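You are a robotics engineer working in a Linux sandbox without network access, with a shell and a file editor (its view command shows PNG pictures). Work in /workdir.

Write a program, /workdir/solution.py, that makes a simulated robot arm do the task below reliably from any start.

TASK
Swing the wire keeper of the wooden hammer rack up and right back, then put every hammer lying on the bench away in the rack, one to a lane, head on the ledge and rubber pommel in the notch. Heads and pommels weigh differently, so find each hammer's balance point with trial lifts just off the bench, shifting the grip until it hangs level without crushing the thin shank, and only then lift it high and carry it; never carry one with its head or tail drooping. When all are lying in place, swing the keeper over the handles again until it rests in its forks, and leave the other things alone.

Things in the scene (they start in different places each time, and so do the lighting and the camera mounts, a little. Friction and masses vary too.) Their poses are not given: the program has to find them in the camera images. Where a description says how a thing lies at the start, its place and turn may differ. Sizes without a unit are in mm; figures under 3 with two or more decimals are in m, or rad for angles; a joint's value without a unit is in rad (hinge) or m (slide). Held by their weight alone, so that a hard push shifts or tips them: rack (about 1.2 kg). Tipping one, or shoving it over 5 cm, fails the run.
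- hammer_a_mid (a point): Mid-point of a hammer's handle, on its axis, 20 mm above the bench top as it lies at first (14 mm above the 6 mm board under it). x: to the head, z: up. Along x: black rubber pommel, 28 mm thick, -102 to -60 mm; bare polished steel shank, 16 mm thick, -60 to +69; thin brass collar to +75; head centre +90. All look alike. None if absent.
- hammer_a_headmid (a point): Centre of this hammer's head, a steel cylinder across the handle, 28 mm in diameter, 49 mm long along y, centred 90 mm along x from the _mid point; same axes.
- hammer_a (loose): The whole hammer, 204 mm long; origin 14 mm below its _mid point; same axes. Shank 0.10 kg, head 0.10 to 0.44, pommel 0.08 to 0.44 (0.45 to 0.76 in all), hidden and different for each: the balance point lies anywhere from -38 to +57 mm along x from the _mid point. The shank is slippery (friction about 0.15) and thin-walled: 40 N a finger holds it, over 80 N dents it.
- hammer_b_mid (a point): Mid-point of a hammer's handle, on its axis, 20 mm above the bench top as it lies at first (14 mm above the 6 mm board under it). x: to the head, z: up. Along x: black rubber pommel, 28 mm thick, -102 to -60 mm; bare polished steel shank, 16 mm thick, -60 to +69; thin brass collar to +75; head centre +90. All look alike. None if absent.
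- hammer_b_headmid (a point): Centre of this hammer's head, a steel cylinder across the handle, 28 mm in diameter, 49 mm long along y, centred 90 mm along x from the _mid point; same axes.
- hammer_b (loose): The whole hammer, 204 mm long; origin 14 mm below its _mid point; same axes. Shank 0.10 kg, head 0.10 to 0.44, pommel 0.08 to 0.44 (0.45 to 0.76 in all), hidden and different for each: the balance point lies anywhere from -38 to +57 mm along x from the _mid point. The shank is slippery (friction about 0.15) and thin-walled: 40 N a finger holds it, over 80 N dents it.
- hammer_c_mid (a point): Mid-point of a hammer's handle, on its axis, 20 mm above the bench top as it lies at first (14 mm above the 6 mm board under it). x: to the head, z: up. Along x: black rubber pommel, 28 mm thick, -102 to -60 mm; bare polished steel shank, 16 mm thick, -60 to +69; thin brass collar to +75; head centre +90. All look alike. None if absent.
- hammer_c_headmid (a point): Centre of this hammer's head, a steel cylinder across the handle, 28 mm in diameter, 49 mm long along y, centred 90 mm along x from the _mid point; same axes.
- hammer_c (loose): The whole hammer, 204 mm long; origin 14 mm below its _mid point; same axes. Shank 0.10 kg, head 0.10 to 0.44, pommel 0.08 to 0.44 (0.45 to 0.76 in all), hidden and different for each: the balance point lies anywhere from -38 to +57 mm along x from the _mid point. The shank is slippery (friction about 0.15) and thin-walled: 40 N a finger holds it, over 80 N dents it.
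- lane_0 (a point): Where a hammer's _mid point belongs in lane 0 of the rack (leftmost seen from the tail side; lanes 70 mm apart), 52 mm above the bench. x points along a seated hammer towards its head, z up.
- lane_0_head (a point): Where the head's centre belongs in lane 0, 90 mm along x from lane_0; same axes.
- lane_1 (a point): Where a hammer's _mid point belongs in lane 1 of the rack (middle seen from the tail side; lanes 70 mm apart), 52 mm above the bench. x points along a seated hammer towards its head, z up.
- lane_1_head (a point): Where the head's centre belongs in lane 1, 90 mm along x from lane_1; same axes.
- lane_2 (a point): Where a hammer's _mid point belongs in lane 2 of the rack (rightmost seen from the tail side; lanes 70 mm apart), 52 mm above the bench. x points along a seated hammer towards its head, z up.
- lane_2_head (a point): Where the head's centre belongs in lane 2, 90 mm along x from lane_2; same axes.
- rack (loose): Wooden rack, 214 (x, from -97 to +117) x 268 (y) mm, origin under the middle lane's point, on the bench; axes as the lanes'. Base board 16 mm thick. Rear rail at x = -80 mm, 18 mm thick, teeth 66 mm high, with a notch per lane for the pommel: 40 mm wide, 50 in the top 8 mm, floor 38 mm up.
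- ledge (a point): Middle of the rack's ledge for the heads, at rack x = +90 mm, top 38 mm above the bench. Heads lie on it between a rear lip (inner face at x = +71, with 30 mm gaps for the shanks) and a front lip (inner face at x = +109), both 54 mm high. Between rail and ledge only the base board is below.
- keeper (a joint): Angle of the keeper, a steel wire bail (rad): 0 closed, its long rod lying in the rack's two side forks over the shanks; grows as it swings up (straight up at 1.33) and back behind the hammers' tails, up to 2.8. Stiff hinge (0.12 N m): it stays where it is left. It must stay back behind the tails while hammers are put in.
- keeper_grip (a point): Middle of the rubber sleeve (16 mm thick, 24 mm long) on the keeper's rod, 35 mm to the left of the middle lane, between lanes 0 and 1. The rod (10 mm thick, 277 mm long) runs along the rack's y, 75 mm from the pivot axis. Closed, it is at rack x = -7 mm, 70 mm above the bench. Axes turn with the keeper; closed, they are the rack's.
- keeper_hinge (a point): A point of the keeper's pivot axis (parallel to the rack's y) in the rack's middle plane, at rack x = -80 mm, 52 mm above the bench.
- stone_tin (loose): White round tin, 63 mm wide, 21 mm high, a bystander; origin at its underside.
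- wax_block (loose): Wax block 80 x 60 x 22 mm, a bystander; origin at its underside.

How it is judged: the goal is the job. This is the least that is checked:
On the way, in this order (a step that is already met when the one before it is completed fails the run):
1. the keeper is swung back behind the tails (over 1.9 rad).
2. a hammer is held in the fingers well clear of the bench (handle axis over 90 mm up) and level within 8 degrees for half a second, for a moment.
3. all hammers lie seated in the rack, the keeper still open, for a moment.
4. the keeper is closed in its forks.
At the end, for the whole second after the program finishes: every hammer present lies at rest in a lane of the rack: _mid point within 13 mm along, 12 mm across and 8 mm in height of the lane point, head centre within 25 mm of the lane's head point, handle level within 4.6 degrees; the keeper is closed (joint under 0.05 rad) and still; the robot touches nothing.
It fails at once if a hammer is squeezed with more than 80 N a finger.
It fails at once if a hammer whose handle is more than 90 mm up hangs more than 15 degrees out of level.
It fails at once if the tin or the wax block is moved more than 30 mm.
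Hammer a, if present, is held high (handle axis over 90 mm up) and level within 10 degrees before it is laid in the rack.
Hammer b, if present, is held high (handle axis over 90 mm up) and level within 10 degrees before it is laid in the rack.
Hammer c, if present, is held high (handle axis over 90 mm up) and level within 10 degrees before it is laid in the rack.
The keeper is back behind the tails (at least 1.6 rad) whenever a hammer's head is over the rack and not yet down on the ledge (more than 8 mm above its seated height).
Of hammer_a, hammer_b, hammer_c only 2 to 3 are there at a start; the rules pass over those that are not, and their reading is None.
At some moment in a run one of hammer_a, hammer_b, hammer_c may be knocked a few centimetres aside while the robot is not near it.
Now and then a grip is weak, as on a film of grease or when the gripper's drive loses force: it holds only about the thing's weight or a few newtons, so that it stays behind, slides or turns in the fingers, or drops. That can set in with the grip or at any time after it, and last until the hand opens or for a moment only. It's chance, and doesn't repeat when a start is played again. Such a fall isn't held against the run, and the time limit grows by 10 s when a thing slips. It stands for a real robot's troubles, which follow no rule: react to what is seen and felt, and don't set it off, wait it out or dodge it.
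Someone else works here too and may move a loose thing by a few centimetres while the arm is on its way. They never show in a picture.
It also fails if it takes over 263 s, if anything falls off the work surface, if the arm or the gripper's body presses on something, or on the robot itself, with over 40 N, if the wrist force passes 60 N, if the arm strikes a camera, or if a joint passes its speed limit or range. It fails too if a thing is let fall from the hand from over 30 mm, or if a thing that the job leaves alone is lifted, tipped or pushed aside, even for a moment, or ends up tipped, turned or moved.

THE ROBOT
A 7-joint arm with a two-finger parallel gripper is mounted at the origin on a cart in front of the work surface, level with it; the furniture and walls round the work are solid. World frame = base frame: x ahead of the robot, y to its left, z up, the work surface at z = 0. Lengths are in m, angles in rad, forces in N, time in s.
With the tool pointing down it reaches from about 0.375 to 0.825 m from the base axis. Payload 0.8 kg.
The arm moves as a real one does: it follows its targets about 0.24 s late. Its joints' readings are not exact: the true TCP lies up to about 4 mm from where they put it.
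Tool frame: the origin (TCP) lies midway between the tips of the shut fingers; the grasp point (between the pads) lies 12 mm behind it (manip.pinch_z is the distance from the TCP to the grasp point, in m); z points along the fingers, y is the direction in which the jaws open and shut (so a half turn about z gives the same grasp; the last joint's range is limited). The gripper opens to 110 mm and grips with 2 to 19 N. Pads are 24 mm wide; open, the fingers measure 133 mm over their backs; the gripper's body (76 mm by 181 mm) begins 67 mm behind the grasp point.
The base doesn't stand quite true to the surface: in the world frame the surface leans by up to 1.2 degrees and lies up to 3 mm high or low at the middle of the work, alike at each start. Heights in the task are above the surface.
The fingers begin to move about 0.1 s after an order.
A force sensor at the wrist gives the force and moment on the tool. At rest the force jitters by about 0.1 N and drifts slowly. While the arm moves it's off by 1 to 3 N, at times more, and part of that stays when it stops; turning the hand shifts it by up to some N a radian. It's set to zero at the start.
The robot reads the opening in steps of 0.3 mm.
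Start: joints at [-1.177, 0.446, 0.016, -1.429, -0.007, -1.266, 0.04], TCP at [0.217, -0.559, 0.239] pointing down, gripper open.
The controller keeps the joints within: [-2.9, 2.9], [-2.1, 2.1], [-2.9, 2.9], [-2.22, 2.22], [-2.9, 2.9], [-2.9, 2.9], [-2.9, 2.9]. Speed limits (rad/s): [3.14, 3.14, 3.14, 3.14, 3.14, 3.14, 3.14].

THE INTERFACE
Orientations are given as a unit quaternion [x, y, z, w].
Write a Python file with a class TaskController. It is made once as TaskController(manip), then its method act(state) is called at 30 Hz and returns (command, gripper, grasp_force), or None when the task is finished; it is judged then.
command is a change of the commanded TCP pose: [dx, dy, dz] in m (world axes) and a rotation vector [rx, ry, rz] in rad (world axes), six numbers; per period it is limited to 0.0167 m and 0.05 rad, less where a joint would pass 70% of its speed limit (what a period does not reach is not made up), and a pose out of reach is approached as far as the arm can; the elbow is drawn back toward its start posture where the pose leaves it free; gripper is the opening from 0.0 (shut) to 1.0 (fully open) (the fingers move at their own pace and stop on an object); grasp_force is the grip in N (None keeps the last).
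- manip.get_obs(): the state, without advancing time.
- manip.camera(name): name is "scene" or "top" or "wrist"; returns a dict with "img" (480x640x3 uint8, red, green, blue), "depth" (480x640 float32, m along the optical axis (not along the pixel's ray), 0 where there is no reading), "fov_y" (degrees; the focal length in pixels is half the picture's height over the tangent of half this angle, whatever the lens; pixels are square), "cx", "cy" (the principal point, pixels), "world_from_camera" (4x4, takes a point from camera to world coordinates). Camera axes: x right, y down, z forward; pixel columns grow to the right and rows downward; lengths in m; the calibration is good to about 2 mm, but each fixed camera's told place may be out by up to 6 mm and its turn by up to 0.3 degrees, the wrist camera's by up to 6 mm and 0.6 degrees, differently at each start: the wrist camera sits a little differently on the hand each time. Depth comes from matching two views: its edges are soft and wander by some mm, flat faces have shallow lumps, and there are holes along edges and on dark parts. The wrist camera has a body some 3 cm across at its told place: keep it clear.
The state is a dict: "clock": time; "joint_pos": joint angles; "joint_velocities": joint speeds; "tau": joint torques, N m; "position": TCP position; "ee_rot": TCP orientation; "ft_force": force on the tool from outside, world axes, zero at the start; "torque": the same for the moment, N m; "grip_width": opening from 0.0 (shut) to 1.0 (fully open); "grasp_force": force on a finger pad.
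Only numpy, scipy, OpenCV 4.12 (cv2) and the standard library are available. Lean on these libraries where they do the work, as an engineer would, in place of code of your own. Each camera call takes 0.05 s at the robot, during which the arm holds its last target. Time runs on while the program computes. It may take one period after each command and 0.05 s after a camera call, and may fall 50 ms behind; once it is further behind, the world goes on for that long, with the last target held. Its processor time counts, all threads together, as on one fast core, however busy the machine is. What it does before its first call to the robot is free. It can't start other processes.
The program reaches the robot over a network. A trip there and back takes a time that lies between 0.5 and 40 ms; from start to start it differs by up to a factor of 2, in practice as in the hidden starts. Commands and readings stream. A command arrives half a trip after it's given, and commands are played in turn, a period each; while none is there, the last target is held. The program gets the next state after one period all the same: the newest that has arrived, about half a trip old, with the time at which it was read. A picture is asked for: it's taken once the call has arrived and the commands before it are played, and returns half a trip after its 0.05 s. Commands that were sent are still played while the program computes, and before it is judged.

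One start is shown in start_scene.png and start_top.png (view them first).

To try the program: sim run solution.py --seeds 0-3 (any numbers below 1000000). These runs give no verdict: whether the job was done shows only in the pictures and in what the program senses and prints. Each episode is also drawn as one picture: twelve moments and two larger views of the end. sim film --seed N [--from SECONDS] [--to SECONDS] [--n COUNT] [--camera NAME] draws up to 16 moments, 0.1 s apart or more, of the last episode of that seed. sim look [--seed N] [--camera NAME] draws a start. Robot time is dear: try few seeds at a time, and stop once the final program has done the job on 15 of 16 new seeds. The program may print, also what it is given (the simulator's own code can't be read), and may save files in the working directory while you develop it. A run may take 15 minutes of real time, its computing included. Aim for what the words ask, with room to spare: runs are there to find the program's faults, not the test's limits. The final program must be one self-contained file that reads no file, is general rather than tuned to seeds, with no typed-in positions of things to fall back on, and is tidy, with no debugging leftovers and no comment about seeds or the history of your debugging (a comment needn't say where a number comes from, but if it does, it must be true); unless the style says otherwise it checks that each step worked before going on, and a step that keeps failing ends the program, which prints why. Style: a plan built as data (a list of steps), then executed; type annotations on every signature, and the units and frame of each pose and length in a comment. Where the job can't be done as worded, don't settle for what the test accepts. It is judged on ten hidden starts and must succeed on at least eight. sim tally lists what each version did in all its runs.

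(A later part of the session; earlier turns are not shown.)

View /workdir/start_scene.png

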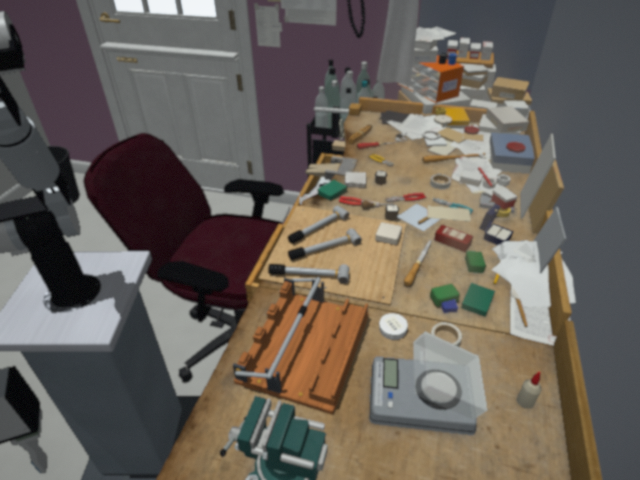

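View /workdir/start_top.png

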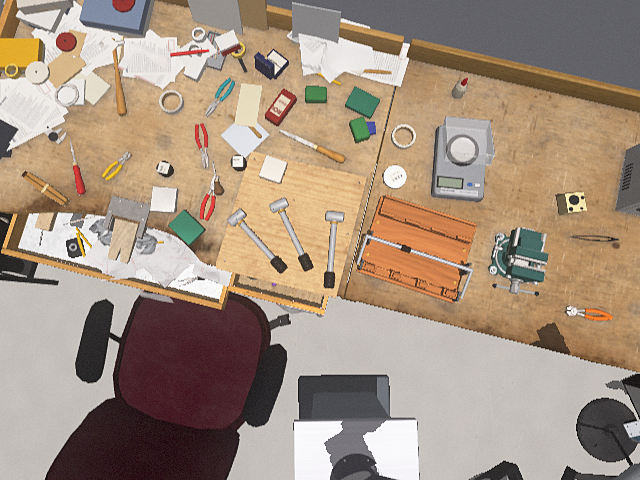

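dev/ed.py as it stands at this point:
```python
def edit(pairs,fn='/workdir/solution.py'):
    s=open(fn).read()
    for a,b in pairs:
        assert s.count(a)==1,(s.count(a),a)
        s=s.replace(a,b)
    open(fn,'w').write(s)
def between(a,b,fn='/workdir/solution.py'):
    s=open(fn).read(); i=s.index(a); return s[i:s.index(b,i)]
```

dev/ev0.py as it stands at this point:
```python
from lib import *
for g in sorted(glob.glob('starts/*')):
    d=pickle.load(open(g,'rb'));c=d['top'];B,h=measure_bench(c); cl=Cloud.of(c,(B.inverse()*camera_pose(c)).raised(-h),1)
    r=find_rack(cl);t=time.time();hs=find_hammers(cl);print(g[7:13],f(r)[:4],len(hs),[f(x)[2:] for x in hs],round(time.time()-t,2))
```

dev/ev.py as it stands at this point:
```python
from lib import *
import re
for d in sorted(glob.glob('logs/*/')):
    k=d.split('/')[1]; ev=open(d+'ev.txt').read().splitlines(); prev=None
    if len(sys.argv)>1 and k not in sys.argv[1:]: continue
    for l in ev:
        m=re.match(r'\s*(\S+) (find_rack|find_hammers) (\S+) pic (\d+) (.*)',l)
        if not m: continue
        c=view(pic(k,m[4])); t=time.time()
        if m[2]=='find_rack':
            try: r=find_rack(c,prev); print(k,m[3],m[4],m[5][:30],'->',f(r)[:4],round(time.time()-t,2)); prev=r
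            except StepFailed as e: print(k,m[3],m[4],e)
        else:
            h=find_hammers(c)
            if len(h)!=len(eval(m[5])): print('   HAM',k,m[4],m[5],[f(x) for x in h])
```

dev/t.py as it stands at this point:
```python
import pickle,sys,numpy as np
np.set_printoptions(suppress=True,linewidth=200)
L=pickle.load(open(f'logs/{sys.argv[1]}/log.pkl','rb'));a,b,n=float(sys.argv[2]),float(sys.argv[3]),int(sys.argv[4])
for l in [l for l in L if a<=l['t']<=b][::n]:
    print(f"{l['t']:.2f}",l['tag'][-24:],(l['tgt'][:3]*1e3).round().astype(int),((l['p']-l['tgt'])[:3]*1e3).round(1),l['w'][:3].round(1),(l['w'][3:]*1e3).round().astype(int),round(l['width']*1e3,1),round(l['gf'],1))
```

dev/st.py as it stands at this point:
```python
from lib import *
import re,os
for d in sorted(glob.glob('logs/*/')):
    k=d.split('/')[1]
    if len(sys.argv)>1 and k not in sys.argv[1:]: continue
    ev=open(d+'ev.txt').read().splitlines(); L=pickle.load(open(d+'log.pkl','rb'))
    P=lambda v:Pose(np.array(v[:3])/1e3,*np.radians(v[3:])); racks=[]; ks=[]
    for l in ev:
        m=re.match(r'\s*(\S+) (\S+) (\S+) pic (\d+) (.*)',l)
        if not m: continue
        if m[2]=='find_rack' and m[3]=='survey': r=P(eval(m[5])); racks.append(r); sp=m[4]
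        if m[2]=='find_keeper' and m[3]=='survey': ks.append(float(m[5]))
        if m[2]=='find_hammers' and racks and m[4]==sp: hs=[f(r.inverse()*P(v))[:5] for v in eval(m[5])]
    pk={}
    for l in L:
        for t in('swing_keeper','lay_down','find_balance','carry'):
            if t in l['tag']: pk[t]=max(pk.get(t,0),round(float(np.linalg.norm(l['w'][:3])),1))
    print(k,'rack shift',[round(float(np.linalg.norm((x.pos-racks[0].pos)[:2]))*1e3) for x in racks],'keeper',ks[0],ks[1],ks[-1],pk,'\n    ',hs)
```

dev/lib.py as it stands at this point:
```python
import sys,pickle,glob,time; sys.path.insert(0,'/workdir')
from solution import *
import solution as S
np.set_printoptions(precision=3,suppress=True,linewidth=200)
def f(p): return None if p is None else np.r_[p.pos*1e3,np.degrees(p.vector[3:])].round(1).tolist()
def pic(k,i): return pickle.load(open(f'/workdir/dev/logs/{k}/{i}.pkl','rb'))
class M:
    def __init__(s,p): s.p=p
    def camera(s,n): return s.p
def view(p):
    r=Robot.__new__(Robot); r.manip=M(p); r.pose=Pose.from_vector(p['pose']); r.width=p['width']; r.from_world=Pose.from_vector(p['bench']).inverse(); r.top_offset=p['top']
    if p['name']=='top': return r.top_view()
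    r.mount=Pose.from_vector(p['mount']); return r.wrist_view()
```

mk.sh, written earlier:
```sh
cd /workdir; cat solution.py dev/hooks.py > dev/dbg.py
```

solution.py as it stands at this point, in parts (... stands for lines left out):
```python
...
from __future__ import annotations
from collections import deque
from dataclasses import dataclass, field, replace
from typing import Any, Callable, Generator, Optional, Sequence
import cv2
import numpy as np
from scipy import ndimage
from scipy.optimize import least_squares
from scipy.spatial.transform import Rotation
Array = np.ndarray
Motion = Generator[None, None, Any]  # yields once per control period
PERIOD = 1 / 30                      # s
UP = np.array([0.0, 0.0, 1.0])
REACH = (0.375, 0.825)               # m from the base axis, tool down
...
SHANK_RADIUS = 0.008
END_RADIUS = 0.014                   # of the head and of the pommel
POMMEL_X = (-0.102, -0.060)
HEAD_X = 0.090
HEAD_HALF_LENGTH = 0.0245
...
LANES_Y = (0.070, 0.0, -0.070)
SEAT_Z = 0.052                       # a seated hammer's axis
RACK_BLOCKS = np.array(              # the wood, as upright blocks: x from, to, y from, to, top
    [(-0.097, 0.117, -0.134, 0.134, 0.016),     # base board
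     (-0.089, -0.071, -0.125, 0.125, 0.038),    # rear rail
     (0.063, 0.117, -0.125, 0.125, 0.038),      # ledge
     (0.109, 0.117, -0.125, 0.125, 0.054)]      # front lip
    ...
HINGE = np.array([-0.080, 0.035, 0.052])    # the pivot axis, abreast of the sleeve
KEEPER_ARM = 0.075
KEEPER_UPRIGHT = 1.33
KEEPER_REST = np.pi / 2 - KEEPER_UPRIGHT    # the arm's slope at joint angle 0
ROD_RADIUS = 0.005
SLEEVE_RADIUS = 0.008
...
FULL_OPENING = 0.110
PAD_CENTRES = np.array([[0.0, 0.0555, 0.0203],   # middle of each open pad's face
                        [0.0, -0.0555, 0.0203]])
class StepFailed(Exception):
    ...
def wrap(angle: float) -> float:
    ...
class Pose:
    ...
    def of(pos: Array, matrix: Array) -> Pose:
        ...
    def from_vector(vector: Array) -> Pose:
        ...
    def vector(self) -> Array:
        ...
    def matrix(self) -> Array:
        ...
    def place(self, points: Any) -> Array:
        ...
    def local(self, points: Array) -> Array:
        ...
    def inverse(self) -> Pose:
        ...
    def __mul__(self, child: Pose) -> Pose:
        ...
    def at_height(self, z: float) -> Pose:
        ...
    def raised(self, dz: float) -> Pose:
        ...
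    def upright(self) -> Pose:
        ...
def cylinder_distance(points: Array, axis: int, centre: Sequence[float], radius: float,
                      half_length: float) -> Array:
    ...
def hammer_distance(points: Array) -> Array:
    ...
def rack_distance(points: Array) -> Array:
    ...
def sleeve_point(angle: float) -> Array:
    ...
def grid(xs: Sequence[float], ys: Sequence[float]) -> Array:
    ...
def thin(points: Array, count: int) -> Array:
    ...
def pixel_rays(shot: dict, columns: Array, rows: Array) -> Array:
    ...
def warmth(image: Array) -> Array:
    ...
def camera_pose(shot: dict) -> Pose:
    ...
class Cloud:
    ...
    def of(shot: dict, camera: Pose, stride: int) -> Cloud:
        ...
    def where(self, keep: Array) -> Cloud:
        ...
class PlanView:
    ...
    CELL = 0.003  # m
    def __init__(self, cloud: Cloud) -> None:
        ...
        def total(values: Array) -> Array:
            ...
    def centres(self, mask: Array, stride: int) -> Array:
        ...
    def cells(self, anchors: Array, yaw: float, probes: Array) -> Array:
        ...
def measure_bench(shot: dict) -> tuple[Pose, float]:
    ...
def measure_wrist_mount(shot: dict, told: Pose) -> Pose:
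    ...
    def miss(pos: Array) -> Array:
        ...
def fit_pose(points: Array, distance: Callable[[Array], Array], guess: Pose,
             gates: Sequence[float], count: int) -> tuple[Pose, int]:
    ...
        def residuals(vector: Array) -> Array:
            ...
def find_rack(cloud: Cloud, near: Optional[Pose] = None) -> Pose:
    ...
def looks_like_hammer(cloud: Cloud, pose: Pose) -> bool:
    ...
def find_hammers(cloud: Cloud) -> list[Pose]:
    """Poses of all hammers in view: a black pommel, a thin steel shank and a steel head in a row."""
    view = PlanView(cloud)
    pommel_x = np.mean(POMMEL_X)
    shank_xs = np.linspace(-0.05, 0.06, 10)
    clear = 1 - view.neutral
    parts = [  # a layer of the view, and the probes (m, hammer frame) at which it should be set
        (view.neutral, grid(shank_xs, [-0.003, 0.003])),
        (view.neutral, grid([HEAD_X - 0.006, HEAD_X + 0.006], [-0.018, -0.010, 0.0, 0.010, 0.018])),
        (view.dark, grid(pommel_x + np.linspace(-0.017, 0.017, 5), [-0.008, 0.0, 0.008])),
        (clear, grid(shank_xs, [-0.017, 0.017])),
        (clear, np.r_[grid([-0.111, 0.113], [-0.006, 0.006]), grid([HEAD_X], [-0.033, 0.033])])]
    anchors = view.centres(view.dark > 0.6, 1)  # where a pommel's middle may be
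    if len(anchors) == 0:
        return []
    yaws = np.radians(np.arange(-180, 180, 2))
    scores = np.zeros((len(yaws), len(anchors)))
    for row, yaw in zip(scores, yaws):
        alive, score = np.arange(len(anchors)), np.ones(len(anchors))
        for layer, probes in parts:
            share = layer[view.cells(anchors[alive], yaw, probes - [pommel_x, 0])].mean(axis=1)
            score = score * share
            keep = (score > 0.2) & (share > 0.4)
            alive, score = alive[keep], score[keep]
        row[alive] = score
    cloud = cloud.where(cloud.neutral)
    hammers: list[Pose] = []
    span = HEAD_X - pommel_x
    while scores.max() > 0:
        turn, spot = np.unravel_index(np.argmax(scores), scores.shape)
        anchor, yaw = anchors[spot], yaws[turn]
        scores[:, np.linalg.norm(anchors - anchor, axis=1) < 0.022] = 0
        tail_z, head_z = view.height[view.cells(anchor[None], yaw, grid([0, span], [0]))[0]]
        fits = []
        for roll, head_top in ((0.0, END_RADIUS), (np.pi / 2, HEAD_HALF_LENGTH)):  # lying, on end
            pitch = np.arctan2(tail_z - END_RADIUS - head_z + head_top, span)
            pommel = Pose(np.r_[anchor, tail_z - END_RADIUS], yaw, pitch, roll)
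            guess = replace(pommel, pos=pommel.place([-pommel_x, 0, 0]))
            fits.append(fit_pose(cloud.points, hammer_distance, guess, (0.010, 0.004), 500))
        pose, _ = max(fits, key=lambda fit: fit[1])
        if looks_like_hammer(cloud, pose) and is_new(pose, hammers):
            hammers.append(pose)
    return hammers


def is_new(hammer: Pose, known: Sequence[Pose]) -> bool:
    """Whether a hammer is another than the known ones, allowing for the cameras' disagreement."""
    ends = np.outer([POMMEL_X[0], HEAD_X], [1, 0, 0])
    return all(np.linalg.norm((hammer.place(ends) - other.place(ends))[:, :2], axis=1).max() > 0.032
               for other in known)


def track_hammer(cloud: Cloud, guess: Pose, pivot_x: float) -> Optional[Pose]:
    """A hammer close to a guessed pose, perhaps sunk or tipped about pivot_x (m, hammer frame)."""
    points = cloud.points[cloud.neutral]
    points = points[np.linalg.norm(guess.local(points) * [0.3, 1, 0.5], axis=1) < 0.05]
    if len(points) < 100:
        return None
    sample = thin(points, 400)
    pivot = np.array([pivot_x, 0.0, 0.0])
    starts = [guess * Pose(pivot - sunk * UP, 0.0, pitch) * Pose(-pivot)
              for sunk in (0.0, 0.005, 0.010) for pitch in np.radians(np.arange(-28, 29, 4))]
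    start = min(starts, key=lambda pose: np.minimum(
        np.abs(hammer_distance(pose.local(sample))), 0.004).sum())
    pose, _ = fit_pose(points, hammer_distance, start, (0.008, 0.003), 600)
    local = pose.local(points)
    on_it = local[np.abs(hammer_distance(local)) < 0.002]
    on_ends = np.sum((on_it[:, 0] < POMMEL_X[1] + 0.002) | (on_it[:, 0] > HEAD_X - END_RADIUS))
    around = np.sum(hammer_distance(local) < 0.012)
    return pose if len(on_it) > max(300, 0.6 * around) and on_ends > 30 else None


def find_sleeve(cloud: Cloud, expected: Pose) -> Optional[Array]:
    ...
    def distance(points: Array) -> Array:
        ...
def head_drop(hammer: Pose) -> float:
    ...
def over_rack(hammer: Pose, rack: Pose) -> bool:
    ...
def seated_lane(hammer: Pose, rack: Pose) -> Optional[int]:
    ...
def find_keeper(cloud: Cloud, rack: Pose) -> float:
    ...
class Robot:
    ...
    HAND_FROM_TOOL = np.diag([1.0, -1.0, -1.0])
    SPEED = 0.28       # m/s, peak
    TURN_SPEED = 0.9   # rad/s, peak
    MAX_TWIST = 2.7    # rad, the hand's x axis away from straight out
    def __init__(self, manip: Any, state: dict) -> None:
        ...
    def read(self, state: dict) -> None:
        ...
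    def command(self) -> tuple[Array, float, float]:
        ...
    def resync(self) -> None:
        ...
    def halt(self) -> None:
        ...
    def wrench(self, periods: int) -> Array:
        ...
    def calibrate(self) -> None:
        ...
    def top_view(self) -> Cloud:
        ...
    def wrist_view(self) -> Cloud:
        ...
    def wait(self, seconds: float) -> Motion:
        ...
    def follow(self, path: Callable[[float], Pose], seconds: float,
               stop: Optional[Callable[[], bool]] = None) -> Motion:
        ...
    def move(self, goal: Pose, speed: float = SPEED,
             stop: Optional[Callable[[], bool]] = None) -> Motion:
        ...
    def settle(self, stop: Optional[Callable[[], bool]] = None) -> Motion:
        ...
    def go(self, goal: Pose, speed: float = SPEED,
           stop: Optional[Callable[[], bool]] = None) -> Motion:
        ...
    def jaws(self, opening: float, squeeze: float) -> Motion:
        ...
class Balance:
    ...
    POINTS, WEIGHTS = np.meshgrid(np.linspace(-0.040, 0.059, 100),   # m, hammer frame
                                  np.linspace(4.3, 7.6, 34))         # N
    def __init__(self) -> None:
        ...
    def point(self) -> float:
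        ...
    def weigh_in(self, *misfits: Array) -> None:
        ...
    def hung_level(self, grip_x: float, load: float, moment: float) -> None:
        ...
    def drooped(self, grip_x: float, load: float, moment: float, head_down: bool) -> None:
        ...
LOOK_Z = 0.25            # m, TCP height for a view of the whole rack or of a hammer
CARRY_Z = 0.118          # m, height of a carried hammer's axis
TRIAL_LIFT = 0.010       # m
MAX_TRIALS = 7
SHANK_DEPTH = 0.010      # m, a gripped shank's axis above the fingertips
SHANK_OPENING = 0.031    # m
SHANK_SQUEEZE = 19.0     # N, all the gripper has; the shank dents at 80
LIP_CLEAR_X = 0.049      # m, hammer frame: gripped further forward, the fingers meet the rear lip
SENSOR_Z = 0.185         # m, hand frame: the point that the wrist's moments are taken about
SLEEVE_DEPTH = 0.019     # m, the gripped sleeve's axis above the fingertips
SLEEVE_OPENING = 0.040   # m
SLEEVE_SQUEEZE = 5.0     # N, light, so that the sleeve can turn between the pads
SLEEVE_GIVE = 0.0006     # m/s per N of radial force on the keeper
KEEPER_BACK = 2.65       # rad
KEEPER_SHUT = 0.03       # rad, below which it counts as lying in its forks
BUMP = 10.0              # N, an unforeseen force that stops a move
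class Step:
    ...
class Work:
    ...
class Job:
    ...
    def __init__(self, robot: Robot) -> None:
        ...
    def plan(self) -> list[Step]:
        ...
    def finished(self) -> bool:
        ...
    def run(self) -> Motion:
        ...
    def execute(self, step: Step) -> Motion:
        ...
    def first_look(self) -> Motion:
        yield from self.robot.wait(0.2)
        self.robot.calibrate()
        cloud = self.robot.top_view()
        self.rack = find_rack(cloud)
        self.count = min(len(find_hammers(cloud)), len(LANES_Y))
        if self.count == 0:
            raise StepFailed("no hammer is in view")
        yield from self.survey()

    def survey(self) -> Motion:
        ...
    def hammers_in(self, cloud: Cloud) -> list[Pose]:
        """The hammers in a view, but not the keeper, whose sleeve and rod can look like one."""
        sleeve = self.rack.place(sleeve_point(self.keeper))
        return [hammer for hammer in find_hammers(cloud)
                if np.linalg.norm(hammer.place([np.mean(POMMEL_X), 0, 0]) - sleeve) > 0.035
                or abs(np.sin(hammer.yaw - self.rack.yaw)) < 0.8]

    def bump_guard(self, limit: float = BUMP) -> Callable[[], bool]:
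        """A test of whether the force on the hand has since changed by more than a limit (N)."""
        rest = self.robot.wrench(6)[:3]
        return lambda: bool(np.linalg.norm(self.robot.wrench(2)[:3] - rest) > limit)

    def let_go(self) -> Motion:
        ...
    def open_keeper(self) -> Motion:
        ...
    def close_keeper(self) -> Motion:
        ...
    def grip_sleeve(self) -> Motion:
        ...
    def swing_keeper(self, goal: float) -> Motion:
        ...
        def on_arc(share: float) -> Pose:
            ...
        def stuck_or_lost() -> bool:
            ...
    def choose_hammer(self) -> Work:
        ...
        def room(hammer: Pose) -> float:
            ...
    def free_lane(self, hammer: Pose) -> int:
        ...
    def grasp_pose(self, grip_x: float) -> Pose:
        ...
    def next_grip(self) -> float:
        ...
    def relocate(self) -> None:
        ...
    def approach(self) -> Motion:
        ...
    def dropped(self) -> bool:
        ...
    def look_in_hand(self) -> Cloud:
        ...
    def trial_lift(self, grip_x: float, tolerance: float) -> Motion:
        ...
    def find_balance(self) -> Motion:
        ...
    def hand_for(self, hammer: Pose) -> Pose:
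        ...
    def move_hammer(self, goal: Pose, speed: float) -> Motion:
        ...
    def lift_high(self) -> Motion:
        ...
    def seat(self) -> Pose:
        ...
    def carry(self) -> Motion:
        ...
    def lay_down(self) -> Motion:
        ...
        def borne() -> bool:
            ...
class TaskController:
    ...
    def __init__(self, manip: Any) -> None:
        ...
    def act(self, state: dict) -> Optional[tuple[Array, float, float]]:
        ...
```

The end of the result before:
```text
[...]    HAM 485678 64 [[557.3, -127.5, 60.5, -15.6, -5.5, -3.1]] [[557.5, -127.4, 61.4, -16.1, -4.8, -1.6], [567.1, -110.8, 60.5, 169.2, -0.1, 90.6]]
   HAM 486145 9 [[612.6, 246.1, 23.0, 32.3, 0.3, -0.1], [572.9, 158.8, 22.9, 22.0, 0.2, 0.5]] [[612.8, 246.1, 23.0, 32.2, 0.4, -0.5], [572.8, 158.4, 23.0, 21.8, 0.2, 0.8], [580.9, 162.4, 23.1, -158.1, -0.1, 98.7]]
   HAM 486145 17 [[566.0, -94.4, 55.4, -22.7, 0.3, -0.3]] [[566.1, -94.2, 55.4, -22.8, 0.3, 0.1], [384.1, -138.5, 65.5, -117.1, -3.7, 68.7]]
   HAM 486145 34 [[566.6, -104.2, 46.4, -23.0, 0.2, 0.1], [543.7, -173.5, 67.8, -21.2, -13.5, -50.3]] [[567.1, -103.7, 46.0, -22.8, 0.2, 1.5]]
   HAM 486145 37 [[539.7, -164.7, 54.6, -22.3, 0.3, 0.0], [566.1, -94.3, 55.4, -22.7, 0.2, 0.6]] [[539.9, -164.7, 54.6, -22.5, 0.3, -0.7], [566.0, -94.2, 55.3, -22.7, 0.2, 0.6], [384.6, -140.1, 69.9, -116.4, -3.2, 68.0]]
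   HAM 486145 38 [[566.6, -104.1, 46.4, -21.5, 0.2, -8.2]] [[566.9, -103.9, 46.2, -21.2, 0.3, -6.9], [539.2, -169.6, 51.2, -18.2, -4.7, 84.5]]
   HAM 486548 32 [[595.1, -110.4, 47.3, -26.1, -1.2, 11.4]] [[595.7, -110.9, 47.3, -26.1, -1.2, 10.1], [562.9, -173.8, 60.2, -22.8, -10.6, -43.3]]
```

```bash
cd /workdir/dev; python3 - <<'E'
from ed import *
edit([
("    hammers: list[Pose] = []\n    span","    found = []  # (pose, points on it)\n    span"),
(between("        pose, _ = max(fits, key","def track_hammer"),'''        found.append(max(fits, key=lambda fit: fit[1]))
    hammers: list[Pose] = []
    for pose, _ in sorted(found, key=lambda fit: -fit[1]):
        if is_new(pose, hammers) and looks_like_hammer(cloud, pose):
            hammers.append(pose)
    return hammers


def is_new(hammer: Pose, known: Sequence[Pose]) -> bool:
    """Whether a hammer is none of the known ones, either way round, as seen from above."""
    ends = np.outer([-0.05, 0.05], [1, 0, 0])
    return all(np.linalg.norm((hammer.place(ends) - other.place(way * ends))[:, :2], axis=1).max() > 0.025
               for other in known for way in (1, -1))


'''),
(between("        sleeve = self.rack.place(sleeve_point(self.keeper))","    def bump_guard"),'''        def is_keeper(hammer: Pose) -> bool:
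            x, y, z = self.rack.local(hammer.pos) - sleeve_point(self.keeper)
            return np.hypot(x, z) < 0.03 and abs(y) < 0.15 and abs(np.sin(hammer.yaw - self.rack.yaw)) > 0.8

        return [hammer for hammer in find_hammers(cloud) if not is_keeper(hammer)]

'''),
("        self.count = min(len(find_hammers(cloud)), len(LANES_Y))\n","        on_bench = [hammer for hammer in find_hammers(cloud) if not over_rack(hammer, self.rack)]\n        self.count = min(len(on_bench), len(LANES_Y))\n"),
])
E
OMP_NUM_THREADS=1 python3 ev0.py | cut -c1-42 | paste - - -; OMP_NUM_THREADS=1 python3 ev.py 486145 485678| grep -E 'HAM|fit|view' | cut -c1-330 | sed 's/\]\] \[\[/]] => [[/' | awk -F'=>' '{print substr($1,1,18) $2}'; sh mk.sh; cat dbg.py inject.py > inj.py; cd ..; time sim run dev/inj.py --seeds 6,7,9,10
```

```text
455735 [600.1, -181.2, -1.2, -14.1] 4 [[14	456046 [537.0, -179.3, -1.7, -8.7] 2 [[13.	458738 [584.9, -188.6, -1.9, -8.8] 3 [[12.
460727 [587.8, -198.0, -1.7, -13.3] 2 [[14	461899 [557.7, -178.8, -2.9, -23.9] 2 [[13	463701 [564.2, -182.3, -1.3, -22.5] 2 [[15
464482 [586.9, -175.4, -1.3, -15.2] 2 [[15	465879 [553.0, -181.1, -2.1, -13.4] 2 [[13	466279 [540.9, -153.9, -2.1, -16.6] 2 [[11
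466620 [530.6, -177.4, -1.5, -11.4] 3 [[14	468159 [556.9, -202.7, -1.8, -11.4] 2 [[15	473321 [565.9, -172.6, -0.6, -12.3] 2 [[15
473909 [529.9, -181.4, -2.1, -10.7] 2 [[13	481624 [538.9, -190.0, -1.0, -14.8] 3 [[12	483167 [586.3, -175.9, -1.7, -8.2] 3 [[15.
483917 [569.4, -169.2, -2.2, -9.6] 2 [[14.	484396 [579.2, -195.6, -1.5, -19.8] 2 [[14	484823 [581.9, -153.2, -1.3, -26.6] 3 [[14
487304 [614.1, -168.9, -1.7, -7.7] 3 [[14.	491263 [562.5, -197.9, -1.5, -8.6] 2 [[15.	p0.pkl [553.3, -179.5, -1.8, -18.3] 3 [[15
p1.pkl [542.8, -176.6, -1.9, -24.1] 2 [[15	p2.pkl [583.0, -172.0, -2.0, -9.6] 2 [[14.	p3.pkl [596.5, -177.0, -1.4, -9.6] 2 [[15.
p4.pkl [537.4, -188.0, -2.0, -17.5] 3 [[14	p5.pkl [566.8, -177.7, -2.9, -24.4] 2 [[12	
   HAM 485678 17 [
   HAM 485678 18 [ [[559.1, 46.6, 14.2, 1.3, -2.0, 3.1], [560.9, -128.5, 52.2, -17.5, -2.7, 57.0]]
   HAM 485678 19 [ [[559.7, -128.3, 52.3, -16.7, -2.7, 59.4], [557.5, 46.9, 16.6, 2.0, 0.7, -3.8]]
   HAM 485678 36 [ [[561.4, -106.0, 61.2, -13.2, 5.9, 110.9], [559.2, -129.7, 56.9, -16.7, -8.0, -1.3]]
   HAM 485678 37 [ [[560.5, -106.5, 61.9, -11.9, 5.6, 108.4], [556.9, -134.2, 52.0, -20.5, -3.2, 62.0]]
   HAM 485678 44 [ [[552.5, -126.7, 63.7, -14.0, -6.7, -3.8], [377.8, -192.8, 65.0, -107.3, 0.4, 77.3]]
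   HAM 485678 45 [ [[562.0, -107.1, 61.5, -11.8, 5.2, 98.3], [558.7, -133.4, 53.5, -19.3, -3.2, 53.6]]
   HAM 485678 46 [ [[561.9, -107.0, 62.0, -12.7, 7.0, 101.2], [556.3, -134.7, 53.4, -18.5, -2.3, 56.7]]
   HAM 485678 47 [ [[555.0, -105.0, 70.0, -12.1, 6.0, 91.2], [551.0, -130.9, 59.7, -18.7, -2.7, 90.9]]
   HAM 485678 53 [ [[552.6, -125.6, 64.1, -14.0, -6.4, -4.1], [379.0, -188.8, 65.6, -106.8, -0.6, -101.1]]
   HAM 485678 54 [ [[562.2, -107.3, 63.2, -11.0, 5.8, 110.6], [558.0, -132.9, 52.2, -19.1, -3.1, 75.9]]
   HAM 485678 55 [ [[561.5, -108.2, 62.0, -12.4, 4.9, 95.8], [557.1, -134.4, 50.9, -19.8, -4.3, 57.3]]
   HAM 485678 63 [ [[561.0, -106.8, 61.5, -12.0, 6.0, 102.7], [558.2, -129.7, 56.1, -15.4, -6.4, 4.9]]
   HAM 486145 17 [ [[566.1, -94.2, 55.4, -22.8, 0.3, 0.1], [384.1, -138.5, 65.5, -117.1, -3.7, 68.7]]
   HAM 486145 34 [ [[567.1, -103.7, 46.0, -22.8, 0.2, 1.5]]
   HAM 486145 37 [ [[566.0, -94.2, 55.3, -22.7, 0.2, 0.6], [539.9, -164.7, 54.6, -22.5, 0.3, -0.7], [384.6, -140.1, 69.9, -116.4, -3.2, 68.0]]
   HAM 486145 38 [ [[566.9, -103.9, 46.2, -21.2, 0.3, -6.9], [539.2, -169.6, 51.2, -18.2, -4.7, 84.5]]
seed 6: ran (95.42 s, 7.95 s of it while the program computed)
  peaks (forces smoothed over 0.04 s; joint_speed as a share of its limit): {'wrist_N': 30.78, 'joint_speed': 0.26}; upsets: ['hammer_b knocked at 19.1 s']
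  printed:
    26 s, swing the keeper back: ok
       trial at +9 mm: droop +2.3 deg, load 6.9 N, moment +0.035 N m
       trial at +19 mm: droop -0.4 deg, load 6.6 N, moment +0.015 N m
    INJECT drop 1 46.3 0.13982236335026366
    51 s, put hammer 1 away: the hammer slipped out of the fingers
    60 s, put hammer 1 away: the fingers met something on the way to the shank
    70 s, put hammer 1 away: the fingers met something on the way to the shank
    79 s, put hammer 1 away: the fingers met something on the way to the shank
    93 s, put hammer 1 away: the fingers met something on the way to the shank
    giving up: could not put hammer 1 away in 5 tries (the fingers met something on the way to the shank)
    log 469050
    wall 178 cam 77 pics 34
seed 7: ran (120.33 s, 6.09 s of it while the program computed)
  peaks (forces smoothed over 0.04 s; joint_speed as a share of its limit): {'wrist_N': 9.33, 'joint_speed': 0.27}; upsets: ['hammer_a knocked at 29.2 s']
  printed:
    25 s, swing the keeper back: ok
    34 s, put hammer 1 away: the hammer is not in the wrist camera's view
       trial at +8 mm: droop -5.3 deg, load 5.1 N, moment -0.075 N m
       trial at -20 mm: droop -0.4 deg, load 5.6 N, moment -0.027 N m
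       trial at -25 mm: droop -0.1 deg, load 5.8 N, moment -0.002 N m
    INJECT drop 2 58.9 0.09777519305929794
    63 s, put hammer 1 away: ok
       trial at -25 mm: droop +4.7 deg, load 2.8 N, moment +0.076 N m
       trial at +43 mm: droop +0.4 deg, load 6.2 N, moment +0.040 N m
       trial at +49 mm: droop +0.1 deg, load 6.0 N, moment -0.002 N m
    96 s, put hammer 2 away: ok
    118 s, close the keeper: ok
    done: 2 hammers in the rack, keeper closed
    log 485678
    wall 245 cam 91 pics 38
seed 9: ran (111.77 s, 5.77 s of it while the program computed)
  peaks (forces smoothed over 0.04 s; joint_speed as a share of its limit): {'wrist_N': 9.72, 'joint_speed': 0.26}; upsets: ['hammer_a was moved 22 mm at 30.4 s', 'hammer_c knocked at 49.3 s']
  printed:
    26 s, swing the keeper back: ok
       trial at +9 mm: droop +6.2 deg, load 5.5 N, moment +0.053 N m
       trial at +29 mm: droop -0.1 deg, load 5.4 N, moment -0.009 N m
    INJECT drop 3 46.5 0.07357888290805223
    50 s, put hammer 1 away: ok
       trial at +27 mm: droop +8.5 deg, load 5.7 N, moment +0.088 N m
       trial at +31 mm: droop +8.5 deg, load 5.8 N, moment +0.108 N m
       trial at +42 mm: droop +0.2 deg, load 6.0 N, moment +0.037 N m
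       trial at +48 mm: droop +0.1 deg, load 5.8 N, moment +0.016 N m
    88 s, put hammer 2 away: ok
    109 s, close the keeper: ok
    done: 2 hammers in the rack, keeper closed
    log 458836
    wall 242 cam 99 pics 35
seed 10: ran (191.19 s, 6.97 s of it while the program computed)
  peaks (forces smoothed over 0.04 s; joint_speed as a share of its limit): {'wrist_N': 14.69, 'joint_speed': 0.27}; upsets: ['hammer_a knocked at 15.7 s']
  printed:
    26 s, swing the keeper back: ok
       trial at +9 mm: droop -4.9 deg, load 5.0 N, moment -0.060 N m
       trial at -19 mm: droop -6.7 deg, load 6.2 N, moment -0.076 N m
       trial at -31 mm: droop -0.0 deg, load 6.3 N, moment -0.004 N m
    INJECT drop 0 49.6 0.1937060016834647
    54 s, put hammer 1 away: the hammer slipped out of the fingers
    64 s, put hammer 1 away: the fingers met something on the way to the shank
    74 s, put hammer 1 away: the fingers met something on the way to the shank
       trial at -33 mm: droop -0.2 deg, load 11.0 N, moment -0.058 N m
       trial at -37 mm: droop -0.3 deg, load 7.6 N, moment +0.464 N m
       trial at +24 mm: droop -4.3 deg, load 4.4 N, moment -0.041 N m
       trial at -12 mm: droop -6.2 deg, load 4.2 N, moment -0.228 N m
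       trial at -30 mm: droop -0.1 deg, load 5.5 N, moment +0.125 N m
       trial at -7 mm: droop -5.1 deg, load 4.2 N, moment -0.079 N m
       trial at -14 mm: droop -6.3 deg, load 5.9 N, moment -0.131 N m
    121 s, put hammer 1 away: the hammer did not hang level in 7 trial lifts
       trial at -29 mm: droop -0.2 deg, load 6.6 N, moment -0.005 N m
    141 s, put hammer 1 away: ok
       trial at +10 mm: droop +6.7 deg, load 3.4 N, moment +0.073 N m
       trial at +48 mm: droop +0.4 deg, load 6.1 N, moment +0.043 N m
    168 s, put hammer 2 away: ok
    189 s, close the keeper: ok
    done: 2 hammers in the rack, keeper closed
    log 473909
    wall 423 cam 114 pics 67
seed 6 drawn, picture: /workdir/pics/film_45_6.png
seed 7 drawn, picture: /workdir/pics/film_45_7.png
seed 9 drawn, picture: /workdir/pics/film_45_9.png
seed 10 drawn, picture: /workdir/pics/film_45_10.png
4 run

real	7m43.:00s
user	0m0.049s
sys	0m0.004s
```

```bash
cd /workdir/dev; sed -n '/INJECT/,$p' logs/469050/ev.txt | cut -c1-200 | head -12;  sed -n '/INJECT/,$p' logs/473909/ev.txt | cut -c1-200 | head -40; python3 t.py 469050 55.5 58 4;  python3 t.py 473909 59 62 5; python3 st.py 485678 458836 473909; python3 - <<'E'
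from lib import *
import re
def ids(k):
    t=open(f'logs/{k}/ev.txt').read().split('INJECT')[1]; m=int(re.search(r'relocate pic (\d+)',t)[1]); return [m-1,m]
cv2.imwrite('o.png',np.vstack([np.hstack([pic(k,i)['img'][...,::-1] for i in ids(k)]) for k in (469050,473909)]))
E
```

View /workdir/dev/o.png

```text
  46.3 PRINT INJECT drop 1 46.3 0.13982236335026366
  50.9 find_rack survey pic 15 [537.3, -164.2, 0.6, -9.8, 0.0, 0.0]
  50.9 find_keeper survey pic 15 2.695
  50.9 find_hammers hammers_in pic 15 [[557.7, -55.7, 71.6, -3.3, 7.6, 20.1]]
  50.9 find_hammers hammers_in pic 16 [[648.1, 112.5, 14.6, 14.4, 1.2, -0.5], [563.7, -63.4, 62.7, -3.5, 7.3, 34.7]]
  50.9 PRINT 51 s, put hammer 1 away: the hammer slipped out of the fingers
  53.5 find_hammers hammers_in pic 17 [[556.9, -56.8, 70.7, -3.5, 7.7, 20.8]]
  55.5 track_hammer relocate pic 18 ([557.9, -57.9, 71.9, -3.3, 7.6, 20.1], 'hand', [-15.5, -0.7, -29.4, 0.2, 0.1, 20.0])
  60.1 find_rack survey pic 19 [535.5, -163.9, 0.7, -8.2, 0.0, 0.0]
  60.1 find_keeper survey pic 19 2.695
  60.1 find_hammers hammers_in pic 19 [[553.1, -55.7, 71.7, -1.9, 7.6, 19.6]]
  60.1 find_hammers hammers_in pic 20 [[649.4, 112.9, 14.5, 13.4, -0.5, 1.1], [555.9, -64.8, 64.1, -1.1, 6.6, 36.3]]
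  49.6 PRINT INJECT drop 0 49.6 0.1937060016834647
  54.0 find_rack survey pic 17 [528.0, -176.9, 3.8, -10.4, 0.0, 0.0]
  54.0 find_keeper survey pic 17 2.73
  54.0 find_hammers hammers_in pic 17 [[571.8, -25.5, 17.8, -7.6, 0.0, 0.3]]
  54.0 find_hammers hammers_in pic 18 [[573.9, -28.1, 9.5, -6.0, -1.3, -6.3], [644.8, 54.4, 15.3, 3.8, -0.9, 2.9]]
  54.0 PRINT 54 s, put hammer 1 away: the hammer slipped out of the fingers
  57.0 find_hammers hammers_in pic 19 [[570.1, -25.3, 16.4, -7.1, 0.1, 0.1], [644.5, 54.4, 22.3, 3.0, 0.0, 3.1]]
  59.0 track_hammer relocate pic 20 ([570.9, -27.4, 16.2, -7.1, 0.0, 0.0], 'hand', [32.2, -2.4, -31.7, -0.1, 0.2, -0.0])
  64.3 find_rack survey pic 21 [527.3, -177.4, 3.8, -9.9, 0.0, 0.0]
  64.3 find_keeper survey pic 21 2.73
  64.3 find_hammers hammers_in pic 21 [[571.5, -25.3, 17.9, -7.3, -0.0, 0.2]]
  64.3 find_hammers hammers_in pic 22 [[572.3, -27.5, 9.4, -7.0, -0.2, -6.7], [645.7, 53.9, 13.9, 4.3, -1.0, 2.3]]
  64.3 PRINT 64 s, put hammer 1 away: the fingers met something on the way to the shank
  66.9 find_hammers hammers_in pic 23 [[570.2, -25.3, 16.4, -6.9, 0.1, -0.5], [644.3, 54.4, 22.4, 2.9, 0.1, 1.3]]
  69.0 track_hammer relocate pic 24 ([570.7, -27.4, 16.2, -7.0, 0.0, -0.9], 'hand', [32.4, -1.8, -31.3, -0.2, 0.1, -0.9])
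  74.0 find_rack survey pic 25 [527.3, -177.4, 3.8, -9.8, 0.0, 0.0]
  74.0 find_keeper survey pic 25 2.729
  74.0 find_hammers hammers_in pic 25 [[571.6, -25.4, 18.0, -7.3, 0.1, 0.1], [368.2, -187.2, 56.9, -95.1, 7.8, 55.9]]
  74.0 find_hammers hammers_in pic 26 [[574.2, -28.7, 9.1, -7.3, -1.0, 3.2], [646.8, 54.5, 12.8, 4.5, -1.8, 1.4]]
  74.0 PRINT 74 s, put hammer 1 away: the fingers met something on the way to the shank
  76.8 find_hammers hammers_in pic 27 [[570.0, -25.2, 16.4, -7.0, 0.0, -0.6], [644.6, 54.5, 22.3, 2.9, 0.1, 1.7]]
  78.8 track_hammer relocate pic 28 ([570.8, -27.3, 16.2, -7.1, -0.0, 0.8], 'hand', [32.8, -1.6, -31.3, -0.1, 0.1, 0.8])
  82.9 track_hammer look_in_hand pic 29 ([571.6, -27.6, 26.6, -6.9, -0.1, 0.6], 'hand', [32.7, 0.1, 9.7, 0.2, -0.0, 0.6])
  82.9 PRINT    trial at -33 mm: droop -0.2 deg, load 11.0 N, moment -0.058 N m
  84.7 track_hammer relocate pic 30 ([572.3, -27.7, 16.0, -6.9, 0.0, 0.8], 'hand', [32.8, -3.4, 9.4, -0.0, 0.2, 0.7])
  87.6 track_hammer look_in_hand pic 31 ([572.2, -28.2, 27.6, -6.9, 0.1, 0.7], 'hand', [36.8, 0.0, 10.8, 0.0, 0.1, 0.7])
  87.6 PRINT    trial at -37 mm: droop -0.3 deg, load 7.6 N, moment +0.464 N m
  89.5 track_hammer relocate pic 32 ([572.3, -28.4, 16.1, -6.9, -0.0, 0.8], 'hand', [36.6, -4.0, 10.0, -0.2, 0.2, 0.7])
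  94.1 track_hammer look_in_hand pic 33 ([572.4, -29.1, 24.1, -6.6, -4.3, 0.8], 'hand', [-24.2, -0.2, 7.3, 0.3, -4.2, 0.9])
  94.1 PRINT    trial at +24 mm: droop -4.3 deg, load 4.4 N, moment -0.041 N m
  95.9 track_hammer relocate pic 34 ([574.9, -28.9, 16.2, -6.7, 0.2, 0.1], 'hand', [-19.3, 0.4, 11.5, 0.2, 0.0, 0.1])
 100.1 track_hammer look_in_hand pic 35 ([576.2, -29.4, 26.7, -6.4, -6.0, 0.6], 'hand', [12.0, -0.1, 9.6, 0.3, -5.9, 0.6])
 100.1 PRINT    trial at -12 mm: droop -6.2 deg, load 4.2 N, moment -0.228 N m
 101.7 track_hammer relocate pic 36 ([579.0, -29.3, 16.1, -6.4, -0.0, 0.4], 'hand', [14.8, -0.6, 10.1, 0.3, 0.1, 0.4])
 105.3 track_hammer look_in_hand pic 37 ([580.1, -29.5, 26.5, -6.2, -0.2, 0.4], 'hand', [30.4, -0.1, 9.7, 0.1, -0.1, 0.4])
 105.3 PRINT    trial at -30 mm: droop -0.1 deg, load 5.5 N, moment +0.125 N m
 107.1 track_hammer relocate pic 38 ([581.1, -29.9, 16.1, -6.3, 0.0, 0.4], 'hand', [30.4, -0.2, 9.4, 0.1, 0.2, 0.4])
 110.7 track_hammer look_in_hand pic 39 ([578.9, -30.4, 25.1, -6.0, -5.0, 0.4], 'hand', [6.8, -0.0, 8.6, 0.3, -5.0, 0.4])
 110.7 PRINT    trial at -7 mm: droop -5.1 deg, load 4.2 N, moment -0.079 N m
 112.2 track_hammer relocate pic 40 ([582.2, -30.0, 16.3, -5.7, 0.2, 0.6], 'hand', [8.6, 0.1, 10.2, 0.5, 0.3, 0.6])
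55.61 rial_lift/go/move/follow [577 -58  97] [ 0.3 -0.4  1.4] [-0.5 -0.1  0.1] [  4 -72 -12] 31.0 0.0
55.74 rial_lift/go/move/follow [577 -58  94] [-0.1 -0.3  4.4] [-0.3  0.2  0.2] [ -4 -69 -19] 31.0 0.0
55.88 rial_lift/go/move/follow [577 -58  88] [-0.3 -0.1  9.5] [-0.5  0.1  0.3] [ -5 -66 -16] 31.0 0.0
56.01 rial_lift/go/move/follow [577 -58  81] [-0.2  0.1 14.3] [-0.6  0.6  0.4] [  4 -60 -27] 31.0 0.0
56.14 rial_lift/go/move/follow [578 -59  73] [-0.3  0.2 17. ] [-0.5  0.1  0.6] [  6 -56  -9] 31.0 0.0
56.27 rial_lift/go/move/follow [578 -59  66] [-0.3  0.4 17. ] [-0.6  0.   0.9] [ -3 -70 -23] 31.0 0.0
56.41 let_go/settle [578 -59  80] [ 0.2 -0.  -0.3] [-7.   1.8 25.2] [ 809 2034   65] 31.0 11.9
56.54 let_go/settle [578 -59  80] [ 2.  -0.3 -6.1] [2.3 0.1 1.6] [  59 -543  -88] 31.0 1.5
56.67 let_go/settle [578 -59  80] [ 1.5 -0.3 -6.3] [ 7.7 -0.  -0.4] [  -57 -1569  -174] 31.0 3.9
56.81 let_go/settle [578 -59  80] [-0.7 -0.2 -6.2] [ 5.3  0.3 -3.4] [  -35 -1256  -145] 31.0 2.8
56.94 let_go/settle [578 -59  80] [-1.4 -0.2 -6. ] [ 5.  0. -4.] [  -74 -1197  -123] 31.0 2.6
57.08 let_go/settle [578 -59  80] [-1.5 -0.2 -5.7] [ 4.7 -0.3 -4.3] [ -121 -1194  -115] 31.0 2.6
57.21 let_go/jaws [578 -59  80] [-1.6 -0.2 -5.6] [ 4.9 -0.1 -4.3] [ -119 -1205  -116] 31.0 2.6
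57.34 let_go/jaws [578 -59  80] [-1.6 -0.2 -5.6] [ 4.9 -0.1 -4.3] [ -125 -1224  -123] 31.0 2.6
57.48 survey/move/follow [578 -59  81] [-1.6 -0.2 -7.5] [ 5.  -0.1 -4.4] [ -120 -1225  -126] 31.0 2.6
57.61 survey/move/follow [578 -59  95] [ -1.7  -0.2 -21.1] [ 5.  -0.3 -4.3] [ -120 -1215  -120] 31.0 2.6
57.74 survey/move/follow [578 -59 114] [ -3.2  -0.1 -37.6] [ 4.3 -0.3 -4.3] [ -121 -1154  -124] 31.0 2.5
57.88 survey/move/follow [578 -59 128] [ -5.6  -0.1 -39.7] [-0.7  0.3 -0.8] [ 24 -63  -8] 31.0 0.0
59.01 approach/go/settle [538 -21  46] [0.8 0.2 1.3] [0.9 1.2 1.6] [ 205 -116   27] 31.0 0.9
59.27 rial_lift/go/move/follow [538 -21  44] [0.6 0.4 3.5] [1.4 1.7 2.2] [ 282 -177   34] 31.0 1.3
59.43 rial_lift/go/move/follow [539 -22  38] [0.4 0.8 9.3] [0.5 2.5 3.5] [394 -66  21] 31.0 1.8
59.60 rial_lift/go/move/follow [539 -22  28] [ 0.3  1.9 14.8] [0.5 4.8 5.6] [650   3 -11] 31.0 3.0
59.77 let_go/settle [540 -20  38] [ 0.3  0.2 -1.4] [-0.   8.   9.8] [989  70 -22] 31.0 5.3
59.93 let_go/settle [540 -20  38] [ 1.   1.3 -5.7] [2.1 5.5 6.7] [ 653 -256   28] 31.0 3.7
60.10 let_go/settle [540 -20  38] [-1.4  1.1 -5.8] [2.8 3.  0.5] [ 498 -435   85] 31.0 1.9
60.27 let_go/settle [540 -20  38] [-3.2  0.6 -4.4] [ 1.1  3.8 -1.5] [ 595 -175   10] 31.0 1.8
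60.43 let_go/settle [540 -20  38] [-3.2 -0.  -2.3] [ 0.5  3.5 -1.4] [631 -67  17] 31.0 1.7
60.60 let_go/settle [540 -20  38] [-3.  -0.3 -1.2] [-0.4  3.5 -1.5] [613  43 -33] 31.0 1.7
60.77 let_go/settle [540 -20  38] [-2.  -0.6 -0.3] [-1.7  3.5 -1.1] [601 203 -49] 31.0 1.7
60.93 let_go/settle [540 -20  38] [-1.  -0.8  0.4] [-1.6  3.3 -0.6] [547 200 -55] 31.0 1.6
61.10 let_go/settle [540 -20  38] [-0.3 -1.   0.8] [-1.2  2.6 -0.5] [494 188 -54] 31.0 1.4
61.27 let_go/jaws [540 -20  38] [-0.1 -1.   0.9] [-1.   2.4 -0.3] [414 153 -44] 31.0 1.2
61.43 let_go/jaws [540 -20  38] [ 0.1 -1.   1. ] [-1.   2.  -0.2] [349 148 -37] 31.0 1.0
61.60 survey/move/follow [540 -20  46] [ 0.1 -1.  -6.3] [-1.   1.5 -0.2] [298 134 -18] 31.0 0.8
61.77 survey/move/follow [540 -20  71] [  0.6  -1.3 -30. ] [ 0.1  0.3 -0.8] [ 93 -16  17] 31.0 0.2
61.93 survey/move/follow [540 -20 103] [  0.3  -1.8 -48. ] [ 0.9 -0.4 -0.3] [ 16 -13  15] 31.0 0.0
458836 rack shift [0, 0, 2, 2, 2] keeper 0.347 2.707 -0.006 {'swing_keeper': 10.4, 'find_balance': 7.0, 'carry': 6.9, 'lay_down': 9.6} 
     [[-5.1, 72.5, 51.5, -0.6, 0.0], [-1.6, 0.8, 51.8, -0.1, 0.0]]
473909 rack shift [0, 0, 1, 1, 1, 10, 10, 10, 10] keeper 0.208 2.73 -0.006 {'swing_keeper': 10.7, 'find_balance': 13.5, 'carry': 6.8, 'lay_down': 7.9} 
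     [[0.4, 71.7, 51.6, -0.4, 0.0], [-1.5, -0.4, 51.4, -0.4, 0.0]]
485678 rack shift [0, 1, 0, 1, 1, 1] keeper 0.336 2.673 0.001 {'swing_keeper': 9.6, 'find_balance': 6.8, 'carry': 7.2, 'lay_down': 7.0} 
     [[0.8, 62.2, 57.1, -6.2, -2.9], [-2.5, 0.2, 51.8, -0.3, 0.8]]
```

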